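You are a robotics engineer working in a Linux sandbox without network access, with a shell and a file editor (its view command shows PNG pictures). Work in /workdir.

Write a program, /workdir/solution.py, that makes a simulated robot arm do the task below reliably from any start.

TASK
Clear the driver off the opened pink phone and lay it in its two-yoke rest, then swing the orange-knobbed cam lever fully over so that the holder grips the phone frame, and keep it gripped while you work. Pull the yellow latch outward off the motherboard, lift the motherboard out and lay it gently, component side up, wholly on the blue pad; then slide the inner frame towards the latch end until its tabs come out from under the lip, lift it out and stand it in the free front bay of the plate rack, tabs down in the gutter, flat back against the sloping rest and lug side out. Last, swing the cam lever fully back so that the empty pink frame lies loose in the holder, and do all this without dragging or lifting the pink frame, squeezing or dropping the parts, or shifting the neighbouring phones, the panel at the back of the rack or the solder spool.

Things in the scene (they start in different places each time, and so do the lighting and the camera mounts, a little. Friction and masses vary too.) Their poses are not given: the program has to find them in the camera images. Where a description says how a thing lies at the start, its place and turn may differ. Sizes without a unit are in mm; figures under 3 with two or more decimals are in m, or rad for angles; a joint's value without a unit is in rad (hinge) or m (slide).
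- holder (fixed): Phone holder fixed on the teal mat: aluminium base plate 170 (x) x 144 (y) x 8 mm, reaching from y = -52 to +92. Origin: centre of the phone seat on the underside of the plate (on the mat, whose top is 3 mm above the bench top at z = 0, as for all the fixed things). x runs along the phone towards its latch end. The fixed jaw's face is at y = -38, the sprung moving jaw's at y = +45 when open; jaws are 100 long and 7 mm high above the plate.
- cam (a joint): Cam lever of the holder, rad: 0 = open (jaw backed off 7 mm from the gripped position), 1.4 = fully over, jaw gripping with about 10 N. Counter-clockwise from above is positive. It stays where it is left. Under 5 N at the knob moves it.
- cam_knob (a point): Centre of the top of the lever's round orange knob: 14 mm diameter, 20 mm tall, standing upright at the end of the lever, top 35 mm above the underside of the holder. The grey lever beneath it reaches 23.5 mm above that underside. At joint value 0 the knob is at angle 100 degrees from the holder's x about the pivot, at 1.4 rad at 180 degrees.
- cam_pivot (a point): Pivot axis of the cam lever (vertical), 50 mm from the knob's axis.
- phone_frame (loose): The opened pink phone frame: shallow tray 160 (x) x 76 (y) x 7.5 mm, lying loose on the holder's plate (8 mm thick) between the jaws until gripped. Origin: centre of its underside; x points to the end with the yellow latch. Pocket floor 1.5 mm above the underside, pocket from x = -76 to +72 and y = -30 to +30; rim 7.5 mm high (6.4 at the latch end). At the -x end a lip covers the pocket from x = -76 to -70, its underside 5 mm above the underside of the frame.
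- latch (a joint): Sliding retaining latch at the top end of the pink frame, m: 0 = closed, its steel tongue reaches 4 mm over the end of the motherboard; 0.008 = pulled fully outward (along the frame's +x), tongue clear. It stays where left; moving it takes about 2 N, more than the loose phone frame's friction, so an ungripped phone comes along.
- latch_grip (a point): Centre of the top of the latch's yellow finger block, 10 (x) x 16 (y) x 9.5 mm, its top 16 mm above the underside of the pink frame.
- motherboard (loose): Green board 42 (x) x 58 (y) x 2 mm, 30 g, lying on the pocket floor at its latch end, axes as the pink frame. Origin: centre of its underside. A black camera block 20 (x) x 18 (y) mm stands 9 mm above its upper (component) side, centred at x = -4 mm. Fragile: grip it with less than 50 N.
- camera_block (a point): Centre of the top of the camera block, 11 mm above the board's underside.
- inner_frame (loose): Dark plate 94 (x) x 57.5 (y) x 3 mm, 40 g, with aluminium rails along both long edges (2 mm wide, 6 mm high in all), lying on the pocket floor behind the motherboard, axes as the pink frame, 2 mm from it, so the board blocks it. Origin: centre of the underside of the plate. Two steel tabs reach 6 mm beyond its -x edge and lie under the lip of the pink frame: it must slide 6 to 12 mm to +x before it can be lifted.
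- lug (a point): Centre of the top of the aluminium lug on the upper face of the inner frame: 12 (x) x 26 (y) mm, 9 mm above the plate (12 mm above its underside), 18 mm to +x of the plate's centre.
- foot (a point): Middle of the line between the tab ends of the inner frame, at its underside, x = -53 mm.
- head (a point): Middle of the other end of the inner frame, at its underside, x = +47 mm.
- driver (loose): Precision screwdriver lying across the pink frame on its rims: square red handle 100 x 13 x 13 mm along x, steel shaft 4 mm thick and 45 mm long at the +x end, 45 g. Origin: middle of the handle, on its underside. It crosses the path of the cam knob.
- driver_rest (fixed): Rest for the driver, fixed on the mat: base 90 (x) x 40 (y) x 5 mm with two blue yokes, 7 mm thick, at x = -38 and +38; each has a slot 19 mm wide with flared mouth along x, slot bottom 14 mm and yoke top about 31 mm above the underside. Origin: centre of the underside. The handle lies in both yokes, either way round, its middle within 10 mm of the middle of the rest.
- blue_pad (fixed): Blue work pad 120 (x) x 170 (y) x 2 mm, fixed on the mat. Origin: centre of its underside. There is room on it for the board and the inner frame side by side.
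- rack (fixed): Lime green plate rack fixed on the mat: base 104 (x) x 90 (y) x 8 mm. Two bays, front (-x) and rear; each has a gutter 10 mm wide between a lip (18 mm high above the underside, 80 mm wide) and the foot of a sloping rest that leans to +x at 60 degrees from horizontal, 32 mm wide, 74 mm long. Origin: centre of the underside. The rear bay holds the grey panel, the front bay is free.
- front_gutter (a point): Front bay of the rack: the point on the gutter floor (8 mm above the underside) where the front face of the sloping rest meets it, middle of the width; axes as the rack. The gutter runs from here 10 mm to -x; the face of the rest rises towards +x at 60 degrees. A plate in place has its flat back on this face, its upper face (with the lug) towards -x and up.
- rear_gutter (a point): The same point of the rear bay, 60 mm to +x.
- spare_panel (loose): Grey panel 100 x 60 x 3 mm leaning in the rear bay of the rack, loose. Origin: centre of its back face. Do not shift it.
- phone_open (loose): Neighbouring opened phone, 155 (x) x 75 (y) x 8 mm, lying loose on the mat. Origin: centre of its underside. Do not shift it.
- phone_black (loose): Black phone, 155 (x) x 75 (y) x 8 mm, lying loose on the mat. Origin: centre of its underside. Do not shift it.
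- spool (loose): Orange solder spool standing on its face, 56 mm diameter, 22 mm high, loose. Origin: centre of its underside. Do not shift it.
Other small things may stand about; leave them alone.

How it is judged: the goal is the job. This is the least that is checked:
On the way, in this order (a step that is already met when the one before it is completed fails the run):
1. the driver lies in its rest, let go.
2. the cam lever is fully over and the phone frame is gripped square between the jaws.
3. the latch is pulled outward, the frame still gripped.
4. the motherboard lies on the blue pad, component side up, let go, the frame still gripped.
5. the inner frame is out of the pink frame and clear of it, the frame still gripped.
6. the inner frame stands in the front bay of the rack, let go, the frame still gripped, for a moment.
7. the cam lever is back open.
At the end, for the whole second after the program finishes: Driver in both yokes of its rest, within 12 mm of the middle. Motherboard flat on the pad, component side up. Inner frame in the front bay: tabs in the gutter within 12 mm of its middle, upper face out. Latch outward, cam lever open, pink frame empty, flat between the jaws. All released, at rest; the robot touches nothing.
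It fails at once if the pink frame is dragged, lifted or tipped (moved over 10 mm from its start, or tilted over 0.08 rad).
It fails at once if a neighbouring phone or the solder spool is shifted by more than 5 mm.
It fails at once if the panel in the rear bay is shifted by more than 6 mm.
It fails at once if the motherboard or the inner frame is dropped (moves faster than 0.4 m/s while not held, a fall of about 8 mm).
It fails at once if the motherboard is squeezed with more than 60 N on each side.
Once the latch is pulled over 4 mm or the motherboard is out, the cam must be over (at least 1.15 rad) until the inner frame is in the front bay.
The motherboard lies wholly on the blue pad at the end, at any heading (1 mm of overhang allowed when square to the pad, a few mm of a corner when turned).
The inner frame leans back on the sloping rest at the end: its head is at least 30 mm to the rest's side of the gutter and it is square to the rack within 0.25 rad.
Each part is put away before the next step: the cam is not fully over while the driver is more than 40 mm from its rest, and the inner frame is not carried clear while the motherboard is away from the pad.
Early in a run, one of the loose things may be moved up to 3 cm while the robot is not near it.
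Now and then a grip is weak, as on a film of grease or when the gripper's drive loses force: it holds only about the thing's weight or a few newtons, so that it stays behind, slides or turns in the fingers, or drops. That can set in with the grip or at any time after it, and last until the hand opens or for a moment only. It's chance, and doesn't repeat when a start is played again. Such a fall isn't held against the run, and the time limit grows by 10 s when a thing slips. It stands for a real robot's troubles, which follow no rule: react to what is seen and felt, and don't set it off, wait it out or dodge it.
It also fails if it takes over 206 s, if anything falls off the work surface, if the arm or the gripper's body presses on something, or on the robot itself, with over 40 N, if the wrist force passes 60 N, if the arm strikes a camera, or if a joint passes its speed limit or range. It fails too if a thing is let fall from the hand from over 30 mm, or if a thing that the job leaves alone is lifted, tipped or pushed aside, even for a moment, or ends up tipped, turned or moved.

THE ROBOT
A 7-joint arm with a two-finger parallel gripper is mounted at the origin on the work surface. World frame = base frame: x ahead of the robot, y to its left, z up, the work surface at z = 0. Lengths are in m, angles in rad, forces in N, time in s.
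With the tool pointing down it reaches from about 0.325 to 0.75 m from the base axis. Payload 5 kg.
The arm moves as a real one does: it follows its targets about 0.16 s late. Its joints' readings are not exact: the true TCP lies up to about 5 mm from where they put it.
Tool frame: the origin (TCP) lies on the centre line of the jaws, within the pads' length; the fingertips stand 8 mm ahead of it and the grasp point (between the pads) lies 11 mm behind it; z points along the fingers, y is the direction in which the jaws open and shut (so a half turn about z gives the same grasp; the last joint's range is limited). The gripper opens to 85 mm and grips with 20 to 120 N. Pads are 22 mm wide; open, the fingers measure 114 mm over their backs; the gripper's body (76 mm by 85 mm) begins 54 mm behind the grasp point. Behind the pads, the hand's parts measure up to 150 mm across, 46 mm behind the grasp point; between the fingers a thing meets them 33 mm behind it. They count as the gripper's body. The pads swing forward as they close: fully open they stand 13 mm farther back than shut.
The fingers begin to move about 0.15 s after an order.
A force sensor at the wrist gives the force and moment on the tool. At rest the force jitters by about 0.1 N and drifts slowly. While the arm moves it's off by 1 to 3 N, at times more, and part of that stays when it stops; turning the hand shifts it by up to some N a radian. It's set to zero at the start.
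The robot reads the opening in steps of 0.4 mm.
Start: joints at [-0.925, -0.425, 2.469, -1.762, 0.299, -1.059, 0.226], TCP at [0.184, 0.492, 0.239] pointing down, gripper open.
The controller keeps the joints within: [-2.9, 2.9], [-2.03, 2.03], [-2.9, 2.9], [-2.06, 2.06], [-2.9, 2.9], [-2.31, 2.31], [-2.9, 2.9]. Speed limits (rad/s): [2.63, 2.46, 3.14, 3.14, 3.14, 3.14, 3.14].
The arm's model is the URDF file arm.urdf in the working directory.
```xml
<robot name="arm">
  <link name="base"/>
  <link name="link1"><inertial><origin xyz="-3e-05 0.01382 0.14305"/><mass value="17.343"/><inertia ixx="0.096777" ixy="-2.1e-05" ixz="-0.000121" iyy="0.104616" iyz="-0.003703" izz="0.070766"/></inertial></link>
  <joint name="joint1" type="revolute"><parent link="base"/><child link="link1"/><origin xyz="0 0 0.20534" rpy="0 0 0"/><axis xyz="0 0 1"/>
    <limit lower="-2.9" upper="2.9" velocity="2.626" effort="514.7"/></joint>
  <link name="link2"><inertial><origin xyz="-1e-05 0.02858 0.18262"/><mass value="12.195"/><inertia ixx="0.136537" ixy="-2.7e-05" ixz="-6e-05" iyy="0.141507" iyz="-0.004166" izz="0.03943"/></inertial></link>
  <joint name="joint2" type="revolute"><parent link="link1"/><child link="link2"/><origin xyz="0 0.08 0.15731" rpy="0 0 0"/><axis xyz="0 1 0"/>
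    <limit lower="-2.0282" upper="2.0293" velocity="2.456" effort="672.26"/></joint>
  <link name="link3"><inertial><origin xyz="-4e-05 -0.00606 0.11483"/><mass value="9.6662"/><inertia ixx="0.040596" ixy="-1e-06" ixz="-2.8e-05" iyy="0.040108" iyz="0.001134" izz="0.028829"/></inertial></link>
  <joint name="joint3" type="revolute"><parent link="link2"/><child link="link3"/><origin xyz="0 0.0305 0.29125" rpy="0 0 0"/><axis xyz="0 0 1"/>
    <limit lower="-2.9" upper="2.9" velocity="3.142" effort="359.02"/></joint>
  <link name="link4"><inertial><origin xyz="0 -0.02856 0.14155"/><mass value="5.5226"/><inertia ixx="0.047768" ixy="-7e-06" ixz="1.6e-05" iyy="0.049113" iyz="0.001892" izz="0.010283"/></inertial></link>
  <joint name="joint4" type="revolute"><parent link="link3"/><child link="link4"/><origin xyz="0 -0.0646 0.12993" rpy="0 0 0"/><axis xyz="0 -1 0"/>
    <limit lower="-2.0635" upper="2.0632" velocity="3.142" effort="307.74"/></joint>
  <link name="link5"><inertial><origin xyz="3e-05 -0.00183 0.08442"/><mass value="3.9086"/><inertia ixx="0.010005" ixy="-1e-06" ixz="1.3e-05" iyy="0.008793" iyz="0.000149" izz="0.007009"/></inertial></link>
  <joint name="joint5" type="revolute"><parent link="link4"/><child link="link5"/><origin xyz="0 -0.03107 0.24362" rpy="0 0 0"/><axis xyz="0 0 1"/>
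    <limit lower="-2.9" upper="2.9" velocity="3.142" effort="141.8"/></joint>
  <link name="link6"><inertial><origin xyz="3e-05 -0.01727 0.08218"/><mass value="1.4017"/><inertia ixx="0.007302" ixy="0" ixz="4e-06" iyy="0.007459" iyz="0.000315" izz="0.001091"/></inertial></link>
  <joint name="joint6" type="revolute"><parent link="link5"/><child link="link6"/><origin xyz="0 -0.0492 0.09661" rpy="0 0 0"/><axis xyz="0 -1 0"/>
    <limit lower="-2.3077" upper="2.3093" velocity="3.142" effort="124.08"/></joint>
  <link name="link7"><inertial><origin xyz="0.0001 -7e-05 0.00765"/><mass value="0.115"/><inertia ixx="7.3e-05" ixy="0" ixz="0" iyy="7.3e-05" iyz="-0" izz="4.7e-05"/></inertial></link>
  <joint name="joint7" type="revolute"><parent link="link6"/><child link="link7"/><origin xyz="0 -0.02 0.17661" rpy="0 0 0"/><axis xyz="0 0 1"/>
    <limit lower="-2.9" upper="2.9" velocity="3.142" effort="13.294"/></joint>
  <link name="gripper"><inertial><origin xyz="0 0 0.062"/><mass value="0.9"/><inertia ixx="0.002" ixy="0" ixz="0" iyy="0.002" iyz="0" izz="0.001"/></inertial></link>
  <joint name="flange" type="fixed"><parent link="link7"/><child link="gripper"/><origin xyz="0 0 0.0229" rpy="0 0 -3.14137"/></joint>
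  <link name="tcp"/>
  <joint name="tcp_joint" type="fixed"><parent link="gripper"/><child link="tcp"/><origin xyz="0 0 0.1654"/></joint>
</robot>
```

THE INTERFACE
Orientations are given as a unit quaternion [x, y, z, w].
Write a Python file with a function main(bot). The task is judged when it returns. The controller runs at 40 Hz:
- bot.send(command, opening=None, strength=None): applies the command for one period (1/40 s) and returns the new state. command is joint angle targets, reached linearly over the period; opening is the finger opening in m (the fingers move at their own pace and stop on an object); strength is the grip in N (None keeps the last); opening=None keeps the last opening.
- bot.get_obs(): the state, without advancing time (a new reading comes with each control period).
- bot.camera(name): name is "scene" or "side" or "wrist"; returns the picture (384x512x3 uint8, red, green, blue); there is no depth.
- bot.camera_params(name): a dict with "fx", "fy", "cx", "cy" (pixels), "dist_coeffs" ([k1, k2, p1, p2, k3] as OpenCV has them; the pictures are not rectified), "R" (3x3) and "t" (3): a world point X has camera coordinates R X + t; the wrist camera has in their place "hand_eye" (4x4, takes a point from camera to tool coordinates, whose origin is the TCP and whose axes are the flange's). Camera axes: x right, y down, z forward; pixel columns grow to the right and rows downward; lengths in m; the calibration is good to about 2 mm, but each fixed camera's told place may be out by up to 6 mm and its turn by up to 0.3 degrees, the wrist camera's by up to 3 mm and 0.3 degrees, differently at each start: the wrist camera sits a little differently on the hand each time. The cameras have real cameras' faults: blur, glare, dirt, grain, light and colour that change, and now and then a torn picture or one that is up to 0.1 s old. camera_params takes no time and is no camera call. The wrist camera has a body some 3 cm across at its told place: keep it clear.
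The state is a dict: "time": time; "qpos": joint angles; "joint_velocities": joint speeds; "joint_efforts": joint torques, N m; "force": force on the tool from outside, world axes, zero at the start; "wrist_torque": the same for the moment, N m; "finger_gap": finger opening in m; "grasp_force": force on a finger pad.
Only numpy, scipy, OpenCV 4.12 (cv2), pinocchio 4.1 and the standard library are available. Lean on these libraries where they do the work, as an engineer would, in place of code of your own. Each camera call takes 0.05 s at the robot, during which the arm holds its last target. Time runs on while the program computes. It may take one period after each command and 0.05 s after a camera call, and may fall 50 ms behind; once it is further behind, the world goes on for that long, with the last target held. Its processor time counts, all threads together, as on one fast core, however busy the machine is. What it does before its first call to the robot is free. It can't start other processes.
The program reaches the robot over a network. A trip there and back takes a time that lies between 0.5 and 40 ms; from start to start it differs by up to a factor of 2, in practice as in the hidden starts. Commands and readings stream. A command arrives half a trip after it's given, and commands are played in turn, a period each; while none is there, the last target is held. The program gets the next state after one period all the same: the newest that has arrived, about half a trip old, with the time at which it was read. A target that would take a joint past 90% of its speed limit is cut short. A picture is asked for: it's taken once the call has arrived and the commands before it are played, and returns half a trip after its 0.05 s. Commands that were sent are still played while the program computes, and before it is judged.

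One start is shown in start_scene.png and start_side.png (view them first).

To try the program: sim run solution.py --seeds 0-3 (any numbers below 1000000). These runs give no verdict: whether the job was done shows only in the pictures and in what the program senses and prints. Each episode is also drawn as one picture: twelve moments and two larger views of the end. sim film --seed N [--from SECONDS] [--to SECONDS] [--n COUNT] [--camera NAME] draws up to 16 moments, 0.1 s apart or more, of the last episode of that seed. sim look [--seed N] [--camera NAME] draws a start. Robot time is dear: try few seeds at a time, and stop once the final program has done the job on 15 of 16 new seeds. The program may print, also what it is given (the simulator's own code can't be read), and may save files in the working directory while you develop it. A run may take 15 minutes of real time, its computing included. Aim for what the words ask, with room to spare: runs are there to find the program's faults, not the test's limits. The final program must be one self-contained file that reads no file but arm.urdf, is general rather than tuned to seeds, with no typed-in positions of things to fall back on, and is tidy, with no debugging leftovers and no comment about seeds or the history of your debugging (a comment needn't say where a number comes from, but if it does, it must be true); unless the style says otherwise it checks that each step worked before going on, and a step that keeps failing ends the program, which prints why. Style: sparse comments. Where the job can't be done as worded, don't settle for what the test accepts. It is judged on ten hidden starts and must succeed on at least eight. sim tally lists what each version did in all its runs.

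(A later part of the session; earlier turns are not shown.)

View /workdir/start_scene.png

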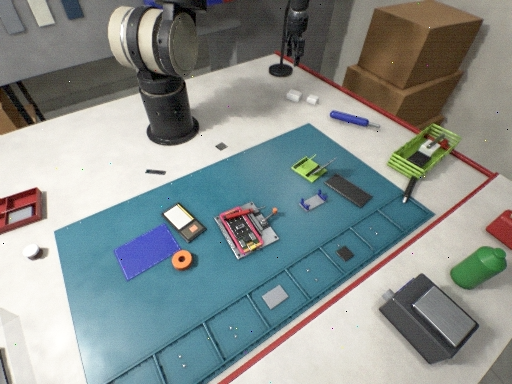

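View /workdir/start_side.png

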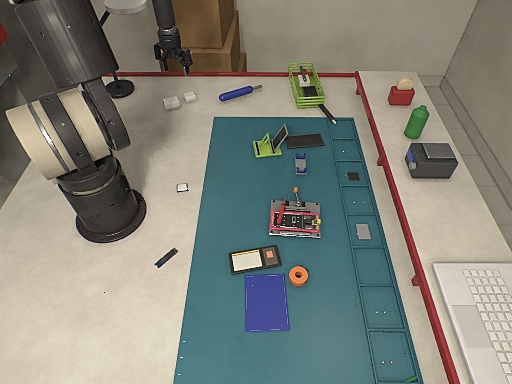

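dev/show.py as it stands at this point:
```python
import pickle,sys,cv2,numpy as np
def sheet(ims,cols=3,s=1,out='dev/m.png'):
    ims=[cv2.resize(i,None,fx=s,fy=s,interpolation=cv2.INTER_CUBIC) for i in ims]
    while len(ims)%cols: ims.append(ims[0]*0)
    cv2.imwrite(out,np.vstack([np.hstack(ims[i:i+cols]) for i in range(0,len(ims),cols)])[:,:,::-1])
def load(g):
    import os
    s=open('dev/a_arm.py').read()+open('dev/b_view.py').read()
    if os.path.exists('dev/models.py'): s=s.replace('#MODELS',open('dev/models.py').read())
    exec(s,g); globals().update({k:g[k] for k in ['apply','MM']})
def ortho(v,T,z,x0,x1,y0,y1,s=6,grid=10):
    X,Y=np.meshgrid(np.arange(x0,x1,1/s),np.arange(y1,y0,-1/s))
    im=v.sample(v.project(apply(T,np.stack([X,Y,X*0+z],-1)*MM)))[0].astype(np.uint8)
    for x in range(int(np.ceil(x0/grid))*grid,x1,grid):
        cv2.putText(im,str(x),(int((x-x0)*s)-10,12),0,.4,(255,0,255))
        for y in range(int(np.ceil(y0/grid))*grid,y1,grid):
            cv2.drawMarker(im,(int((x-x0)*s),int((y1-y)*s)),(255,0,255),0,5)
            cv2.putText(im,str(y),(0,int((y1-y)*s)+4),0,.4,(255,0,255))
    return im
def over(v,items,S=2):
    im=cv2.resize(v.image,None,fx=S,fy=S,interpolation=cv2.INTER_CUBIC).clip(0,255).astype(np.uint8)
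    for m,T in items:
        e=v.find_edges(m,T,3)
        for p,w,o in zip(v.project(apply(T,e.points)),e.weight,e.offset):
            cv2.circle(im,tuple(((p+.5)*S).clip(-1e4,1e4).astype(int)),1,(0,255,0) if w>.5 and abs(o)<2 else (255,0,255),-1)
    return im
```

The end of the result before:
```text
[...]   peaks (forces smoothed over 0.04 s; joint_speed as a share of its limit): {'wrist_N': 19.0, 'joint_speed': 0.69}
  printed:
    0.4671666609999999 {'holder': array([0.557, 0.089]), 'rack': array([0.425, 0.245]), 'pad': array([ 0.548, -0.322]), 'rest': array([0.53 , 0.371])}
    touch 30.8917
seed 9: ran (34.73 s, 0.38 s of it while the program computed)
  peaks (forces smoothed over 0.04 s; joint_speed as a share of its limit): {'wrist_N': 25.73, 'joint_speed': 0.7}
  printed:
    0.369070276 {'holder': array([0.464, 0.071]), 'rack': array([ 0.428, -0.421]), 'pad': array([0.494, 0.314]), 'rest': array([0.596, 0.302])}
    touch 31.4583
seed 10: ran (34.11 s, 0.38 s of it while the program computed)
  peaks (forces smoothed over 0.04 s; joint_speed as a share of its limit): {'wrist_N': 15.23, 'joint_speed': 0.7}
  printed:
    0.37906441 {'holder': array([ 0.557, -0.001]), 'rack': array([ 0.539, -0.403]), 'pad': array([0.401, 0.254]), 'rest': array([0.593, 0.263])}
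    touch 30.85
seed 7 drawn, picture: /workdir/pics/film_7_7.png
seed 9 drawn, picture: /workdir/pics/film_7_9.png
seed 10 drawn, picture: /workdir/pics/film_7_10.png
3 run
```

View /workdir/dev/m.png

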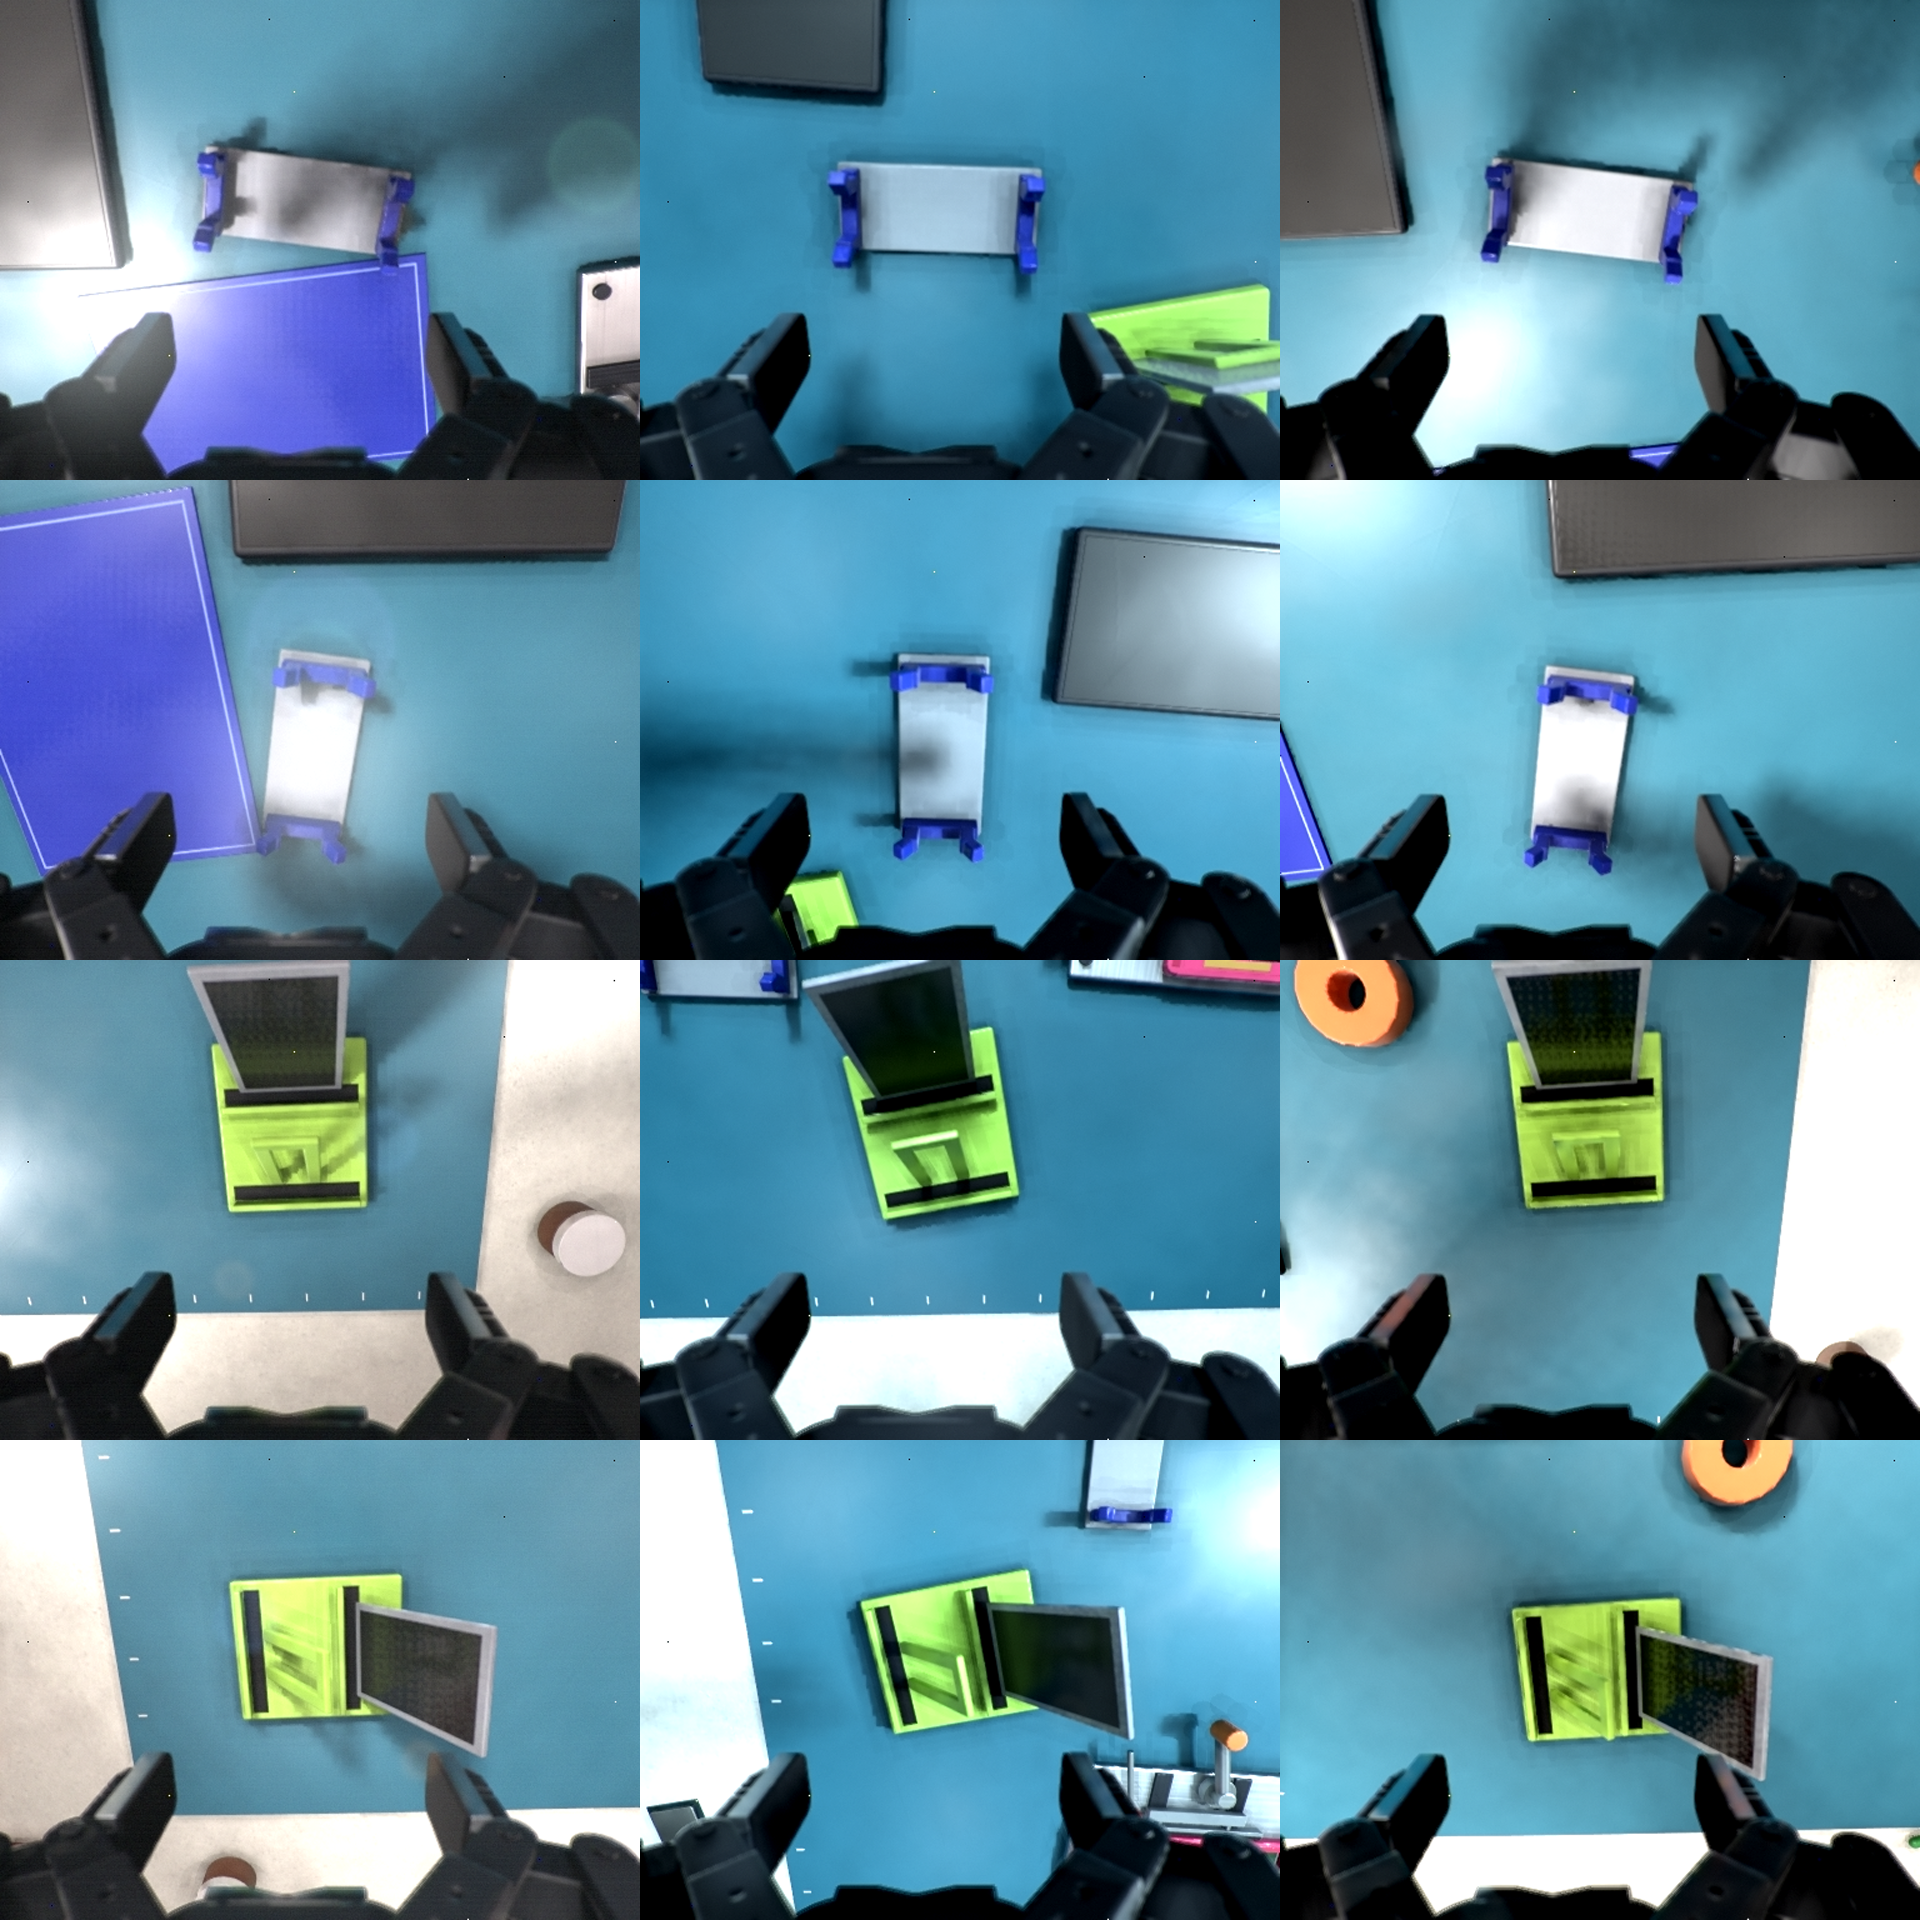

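```bash
cd /workdir; cat >> dev/models.py <<'E'
REST = np.vstack([edge((-33, -20), (33, -20), 5, METAL), edge((33, 20), (-33, 20), 5, METAL),
                  edge((45, -18), (45, 18), 5, METAL), edge((-45, 18), (-45, -18), 5, METAL)])
RACK = np.vstack([edge((-52, -45), (52, -45), 8, LIME, 5, 8), edge((52, 45), (-52, 45), 8, LIME, 5, 8),
                  edge((-52, 45), (-52, -45), 8, LIME, 4, 8),
                  edge((52, -45), (52, -35), 8, LIME, 3, 8), edge((52, 35), (52, 45), 8, LIME, 3, 8)])
INNER = np.vstack([box(12, 24, -13, 13, 12, BRIGHT, 3), box(15, 21, -8, 8, 12, DARK, 3),
                   edge((-45, 26.75), (45, 26.75), 6, BRIGHT, 6), edge((45, -26.75), (-45, -26.75), 6, BRIGHT, 6)]
                  + [disc(x, y, 1.8, 3.3, BRIGHT, 4) for x in (-38, -14, 33) for y in (-17, 0, 17)])
BOARD = np.vstack([box(-18, 6, 12, 26, 3.5, BRIGHT, 3), box(-12, 12, -26, -14, 3.5, BRIGHT, 3),
                   box(9.5, 16.5, -10, 10, 3, ORANGE, 3)])
E
cat > dev/e3.py <<'E'
import sys,glob,time;sys.path.append('dev')
from show import *
load(globals())
np.set_printoptions(precision=3,suppress=True,linewidth=160)
kin=Kinematics();o=[];o2=[]
for f in sorted(glob.glob('data/t2*')):
    P,L,pl,log=pickle.load(open(f,'rb'));H=P['wrist']['hand_eye'];W=dict(P['wrist'])
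    def V(k,H=H):return View(L[k][1],W,L[k][2]@H,clear_of_hand(W,H,.085))
    ks=[f'holder{i}' for i in range(4)];vs=[V(k) for k in ks];E=[]
    for v in vs:
        G,s=v.locate(HOLDER,pl['holder'],40,.4,2,slack=(20,20,5,.01,.01,.3))
        I,s2=v.locate(INNER,G@shift(-22,3,9.5),6,.05)
        E.append((v.find_edges(HOLDER,G,2),v.find_edges(INNER,I,2)))
    I=inv(G)@I;G=level(G[:3,3],heading_of(G))
    for fs in (1e-5,.02):
      sl=np.array([5,5,.02,.02,.02, 20,20,20,.01,.01,.1, 3,3,.05,fs])
      def mis(x):
        x=x*sl;h=nudge([x[0],x[1],0,*x[2:5]])@H;g=G@nudge(x[5:11]);r=[];W['fx']=347*(1+x[14]);W['fy']=346.504*(1+x[14])
        for v,k,e in zip(vs,ks,E): v.camera=L[k][2]@h;r+=[v.misfit(e[0],g),v.misfit(e[1],g@I@nudge([x[11],x[12],0,0,0,x[13]]))]
        mis.h=h;mis.g=g
        return np.concatenate(r)
      x=robust_fit(mis,np.zeros(15));r=mis(x);print(x*sl*[1,1,1e3,1e3,1e3,1,1,1,1e3,1e3,1e3,1,1,1e3,100],np.median(abs(r[r!=0])),mis.g[2,3]*1e3)
      if fs<1e-3:h,g=mis.h,mis.g
    W.update(fx=347,fy=346.504)
    F=np.array([s['force'] for q,s in log]);i=np.argmax(F[:,2]>F[:,2].max()-3)
    for j in list(range(i-24,i+14,2))+[i+25,i+35]: q,s=log[j];print(round(s['time'],3),round(kin.forward(q)[2,3]*1e3,2),round(kin.forward(s['qpos'])[2,3]*1e3,2),s['force'],s['finger_gap'])
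    v=V('rest1',h);R,s=v.locate(REST,pl['rest']@turn(z=1.57),30,.5,1.5,slack=(20,20,3,1e-5,1e-5,.3));print('rest',R[:3,3],s);o2.append(ortho(v,R,14,-62,62,-50,50,5))
    v=V('rack1',h);R,s=v.locate(RACK,pl['rack'],30,.5,1.5,slack=(20,20,3,1e-5,1e-5,.3));print('rack',R[:3,3],s);o2.append(ortho(v,R,8,-62,62,-50,50,5))
    v=V('rack0',h);R,s=v.locate(RACK,pl['rack'],30,.5,1.5,slack=(20,20,3,1e-5,1e-5,.3));print('rack',R[:3,3],s);o2.append(ortho(v,R,8,-62,62,-50,50,5))
    v=V('holder2',h);B,s=v.locate(BOARD,g@shift(48,3,9.5),8,.1);print((inv(g)@B)[:3,3]*1e3,s,I[:3,3]*1e3)
    Ph,s=v.locate(PHONE,g@shift(0,3,8),8,.1);print((inv(g)@Ph)[:3,3]*1e3,s)
    o+=[ortho(v,B,2.5,-30,40,-35,35,7),ortho(v,B,11,-30,40,-35,35,7),ortho(v,Ph,16,30,100,-35,35,7),ortho(V('holder3',h),g,24,-25,45,70,140,7)]
sheet(o2,3);sheet(o,4,out='dev/m2.png')
for j in range(95,135,2): q,s=log[j];print(s['time'],q[2].round(4),s['qpos'][2].round(4),s['force'])
E
python3 dev/e3.py
```

View /workdir/dev/m.png

View /workdir/dev/m2.png

```text
[ 1.562 -0.64   2.8   -4.015 -0.115 -0.903  1.029 -0.114  2.118 -0.345  2.661  0.289  0.505  0.27  -0.   ] 0.36014494575602274 0.5140637591296136
[ 1.111 -0.687  2.355 -4.756 -0.215 -0.907  1.023  1.562  1.967  0.715  2.76   0.28   0.506  0.203 -0.743] 0.35013010439443254 2.1899046703509444
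31.033 21.6 22.9 [-2.535 -2.09  -0.599] 0.0199
31.083 21.2 22.5 [-2.67  -2.566  0.156] 0.0199
31.133 20.8 22.08 [-2.666 -2.593  0.055] 0.0199
31.183 20.4 21.66 [-3.086 -2.408 -0.084] 0.0199
31.233 20.0 21.24 [-2.905 -2.186 -0.34 ] 0.0199
31.283 19.6 20.83 [-2.816 -2.177 -0.29 ] 0.0199
31.333 19.2 20.43 [-3.004 -2.464 -0.118] 0.0199
31.383 18.8 20.03 [-3.071 -2.598 -0.17 ] 0.0199
31.433 18.4 19.64 [-3.419 -2.507  2.015] 0.0199
31.483 18.2 19.31 [-4.131 -2.287  8.144] 0.0199
31.533 18.2 19.03 [-5.01  -2.056 13.687] 0.0199
31.583 18.2 18.84 [-5.556 -1.813 17.445] 0.0199
31.633 18.2 18.77 [-7.204 -0.097 24.2  ] 0.0199
31.683 18.2 18.77 [-7.86  -0.229 24.747] 0.0199
31.733 18.2 18.77 [-8.21  -0.224 24.84 ] 0.0199
31.783 18.2 18.77 [-8.351 -0.373 24.825] 0.0199
31.833 18.2 18.77 [-8.565 -0.45  24.89 ] 0.0199
31.883 18.2 18.77 [-8.453 -0.369 24.908] 0.0199
31.933 18.2 18.77 [-8.601 -0.452 24.949] 0.0199
32.258 18.2 18.77 [-8.664 -0.353 24.921] 0.0199
32.508 19.33 18.77 [-8.528 -0.308 24.964] 0.0199
rest [0.599 0.303 0.   ] 0.78
rack [ 0.434 -0.411  0.002] 0.9568668182715726
rack [ 0.434 -0.411  0.002] 0.9857142857142858
[49.147  5.332  9.5  ] 1.0 [-21.381   4.037   9.5  ]
[-0.74   4.447  8.001] 0.8745727031103103
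[ 1.835  1.169  1.061  0.961  0.749  0.376  1.88  -0.058 -0.494  0.936 -3.161  0.754 -0.027  5.14  -0.   ] 0.371168657699791 0.6777367416813626
[ 1.49   1.149  0.922  0.446  0.852  0.389  1.868  1.213 -0.094  1.998 -3.317  0.722 -0.013  5.16  -0.559] 0.35988895405589827 1.948831267160286
30.392 22.2 23.49 [-0.746 -3.764 -0.131] 0.0199
30.442 21.8 23.09 [-0.561 -3.254  0.392] 0.0199
30.492 21.4 22.69 [-0.552 -3.592  1.876] 0.0199
30.542 21.0 22.31 [ 0.391 -3.573  1.024] 0.0199
30.592 20.6 21.94 [ 0.444 -3.827  0.805] 0.0199
30.642 20.2 21.54 [ 0.473 -3.459  1.33 ] 0.0199
30.692 19.8 21.14 [ 0.524 -3.401  1.456] 0.0199
30.742 19.4 20.75 [ 0.443 -3.262  1.649] 0.0199
30.792 19.0 20.35 [ 0.681 -3.454  1.395] 0.0199
30.842 18.6 19.95 [ 0.93  -3.998  1.658] 0.0199
30.892 18.2 19.56 [ 0.76  -3.567  5.078] 0.0199
30.942 18.2 19.27 [-0.567 -2.73  12.405] 0.0199
30.992 18.2 19.08 [-1.777 -1.899 17.346] 0.0199
31.042 18.2 19.0 [-2.555 -1.311 18.985] 0.0199
31.092 18.2 18.99 [-3.05  -1.589 18.85 ] 0.0199
31.142 18.2 18.99 [-3.158 -2.005 18.72 ] 0.0199
31.192 18.2 18.99 [-3.307 -2.346 18.477] 0.0199
31.242 18.2 18.99 [-3.356 -2.299 18.339] 0.0199
31.292 18.2 18.99 [-3.297 -2.206 18.375] 0.0199
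31.617 18.2 18.99 [-3.448 -2.304 18.389] 0.0199
31.867 18.2 18.99 [-3.509 -2.227 18.366] 0.0199
rest [0.53  0.372 0.002] 0.8
rack [0.432 0.252 0.002] 0.9557495579938912
rack [0.433 0.252 0.001] 0.9857142857142858
[47.849  5.23   9.5  ] 1.0 [-23.425   4.279   9.5  ]
[-2.015  4.606  8.001] 0.9035428745578034
[ 3.315  2.167 -2.489 -1.181  0.288  1.963  3.324  0.218  4.217  4.93  -0.053  0.067  0.386  2.31  -0.   ] 0.33980256710805595 -1.1762551568088029
[ 2.893  2.145 -2.712 -1.783  0.285  1.974  3.314  1.752  4.588  5.924 -0.269  0.037  0.396  2.458 -0.662] 0.3379894245636848 0.35702798093300714
28.575 60.02 58.91 [ 2.264  2.04  -0.034] 0.0199
28.625 60.0 58.82 [ 2.278  2.009 -0.529] 0.0199
28.675 59.84 58.96 [ 2.057  1.996 -0.521] 0.0199
28.725 56.79 59.25 [ 1.953  2.103 -0.161] 0.0199
28.775 49.25 59.4 [2.072 1.774 0.055] 0.0199
28.825 39.75 59.05 [1.456 1.823 0.74 ] 0.0199
28.875 32.21 57.17 [2.812 2.098 1.178] 0.0199
28.925 29.16 52.56 [2.595 1.873 1.515] 0.0199
28.975 29.0 45.48 [3.473 1.99  1.295] 0.0199
29.025 29.0 37.49 [ 3.602  2.249 -1.635] 0.0199
29.075 29.0 30.48 [ 2.432  1.195 -2.232] 0.0199
29.125 29.0 25.7 [ 2.56   2.088 -2.027] 0.0199
29.175 29.0 23.8 [ 4.642  3.473 17.946] 0.0199
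29.225 29.0 24.03 [-0.15   3.535 14.51 ] 0.0199
29.275 29.0 25.18 [-2.496  2.701  3.318] 0.0199
29.325 29.0 26.49 [ 1.807  1.913 -0.383] 0.0199
29.375 29.0 27.56 [ 1.906  1.979 -0.022] 0.0199
29.425 29.0 28.32 [2.661 2.142 0.341] 0.0199
29.475 29.0 28.77 [2.241 1.988 0.19 ] 0.0199
29.8 29.0 28.97 [ 1.965  1.959 -0.102] 0.0199
30.05 28.2 28.95 [1.954 1.808 0.007] 0.0199
rest [ 0.593  0.259 -0.001] 0.8024432167284417
rack [ 0.549 -0.407 -0.001] 0.9285714285714286
rack [ 0.55  -0.406 -0.001] 1.0
[48.523  3.364  9.5  ] 1.0 [-21.632   2.325   9.5  ]
[-0.94   2.757  8.001] 0.9244794423407048
2.5167 0.0308 0.0474 [1.676 1.629 0.377]
2.5667 0.0306 0.0401 [2.109 1.482 0.595]
2.6167 0.0306 0.0362 [ 2.294  1.75  -0.154]
2.6667 0.0306 0.0342 [ 1.927  2.093 -0.52 ]
2.7167 0.0306 0.0333 [ 1.974  1.971 -0.333]
2.7667 0.0306 0.0327 [ 1.827  2.106 -0.337]
2.8167 0.0306 0.0322 [ 1.884  2.049 -0.371]
2.8667 0.0306 0.0318 [2.084 2.    0.243]
2.9167 0.0306 0.0314 [2.147 1.917 0.04 ]
2.9667 0.0306 0.0312 [1.961 1.972 0.109]
3.0167 0.0306 0.0311 [ 2.107  2.096 -0.038]
3.0667 0.0306 0.031 [1.979 2.075 0.08 ]
3.1167 0.0306 0.0309 [ 1.872  1.917 -0.059]
3.1667 0.0306 0.0308 [1.762 1.756 0.117]
3.275 0.0306 0.0307 [1.941 1.886 0.199]
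3.325 0.0306 0.0307 [1.874 1.98  0.195]
3.375 0.0306 0.0307 [1.931 2.468 0.268]
3.425 0.0306 0.0308 [ 1.042  3.54  -0.   ]
3.475 0.0306 0.0308 [ 1.556  4.268 -0.144]
3.525 0.0306 0.0308 [ 0.571  4.846 -0.663]
```

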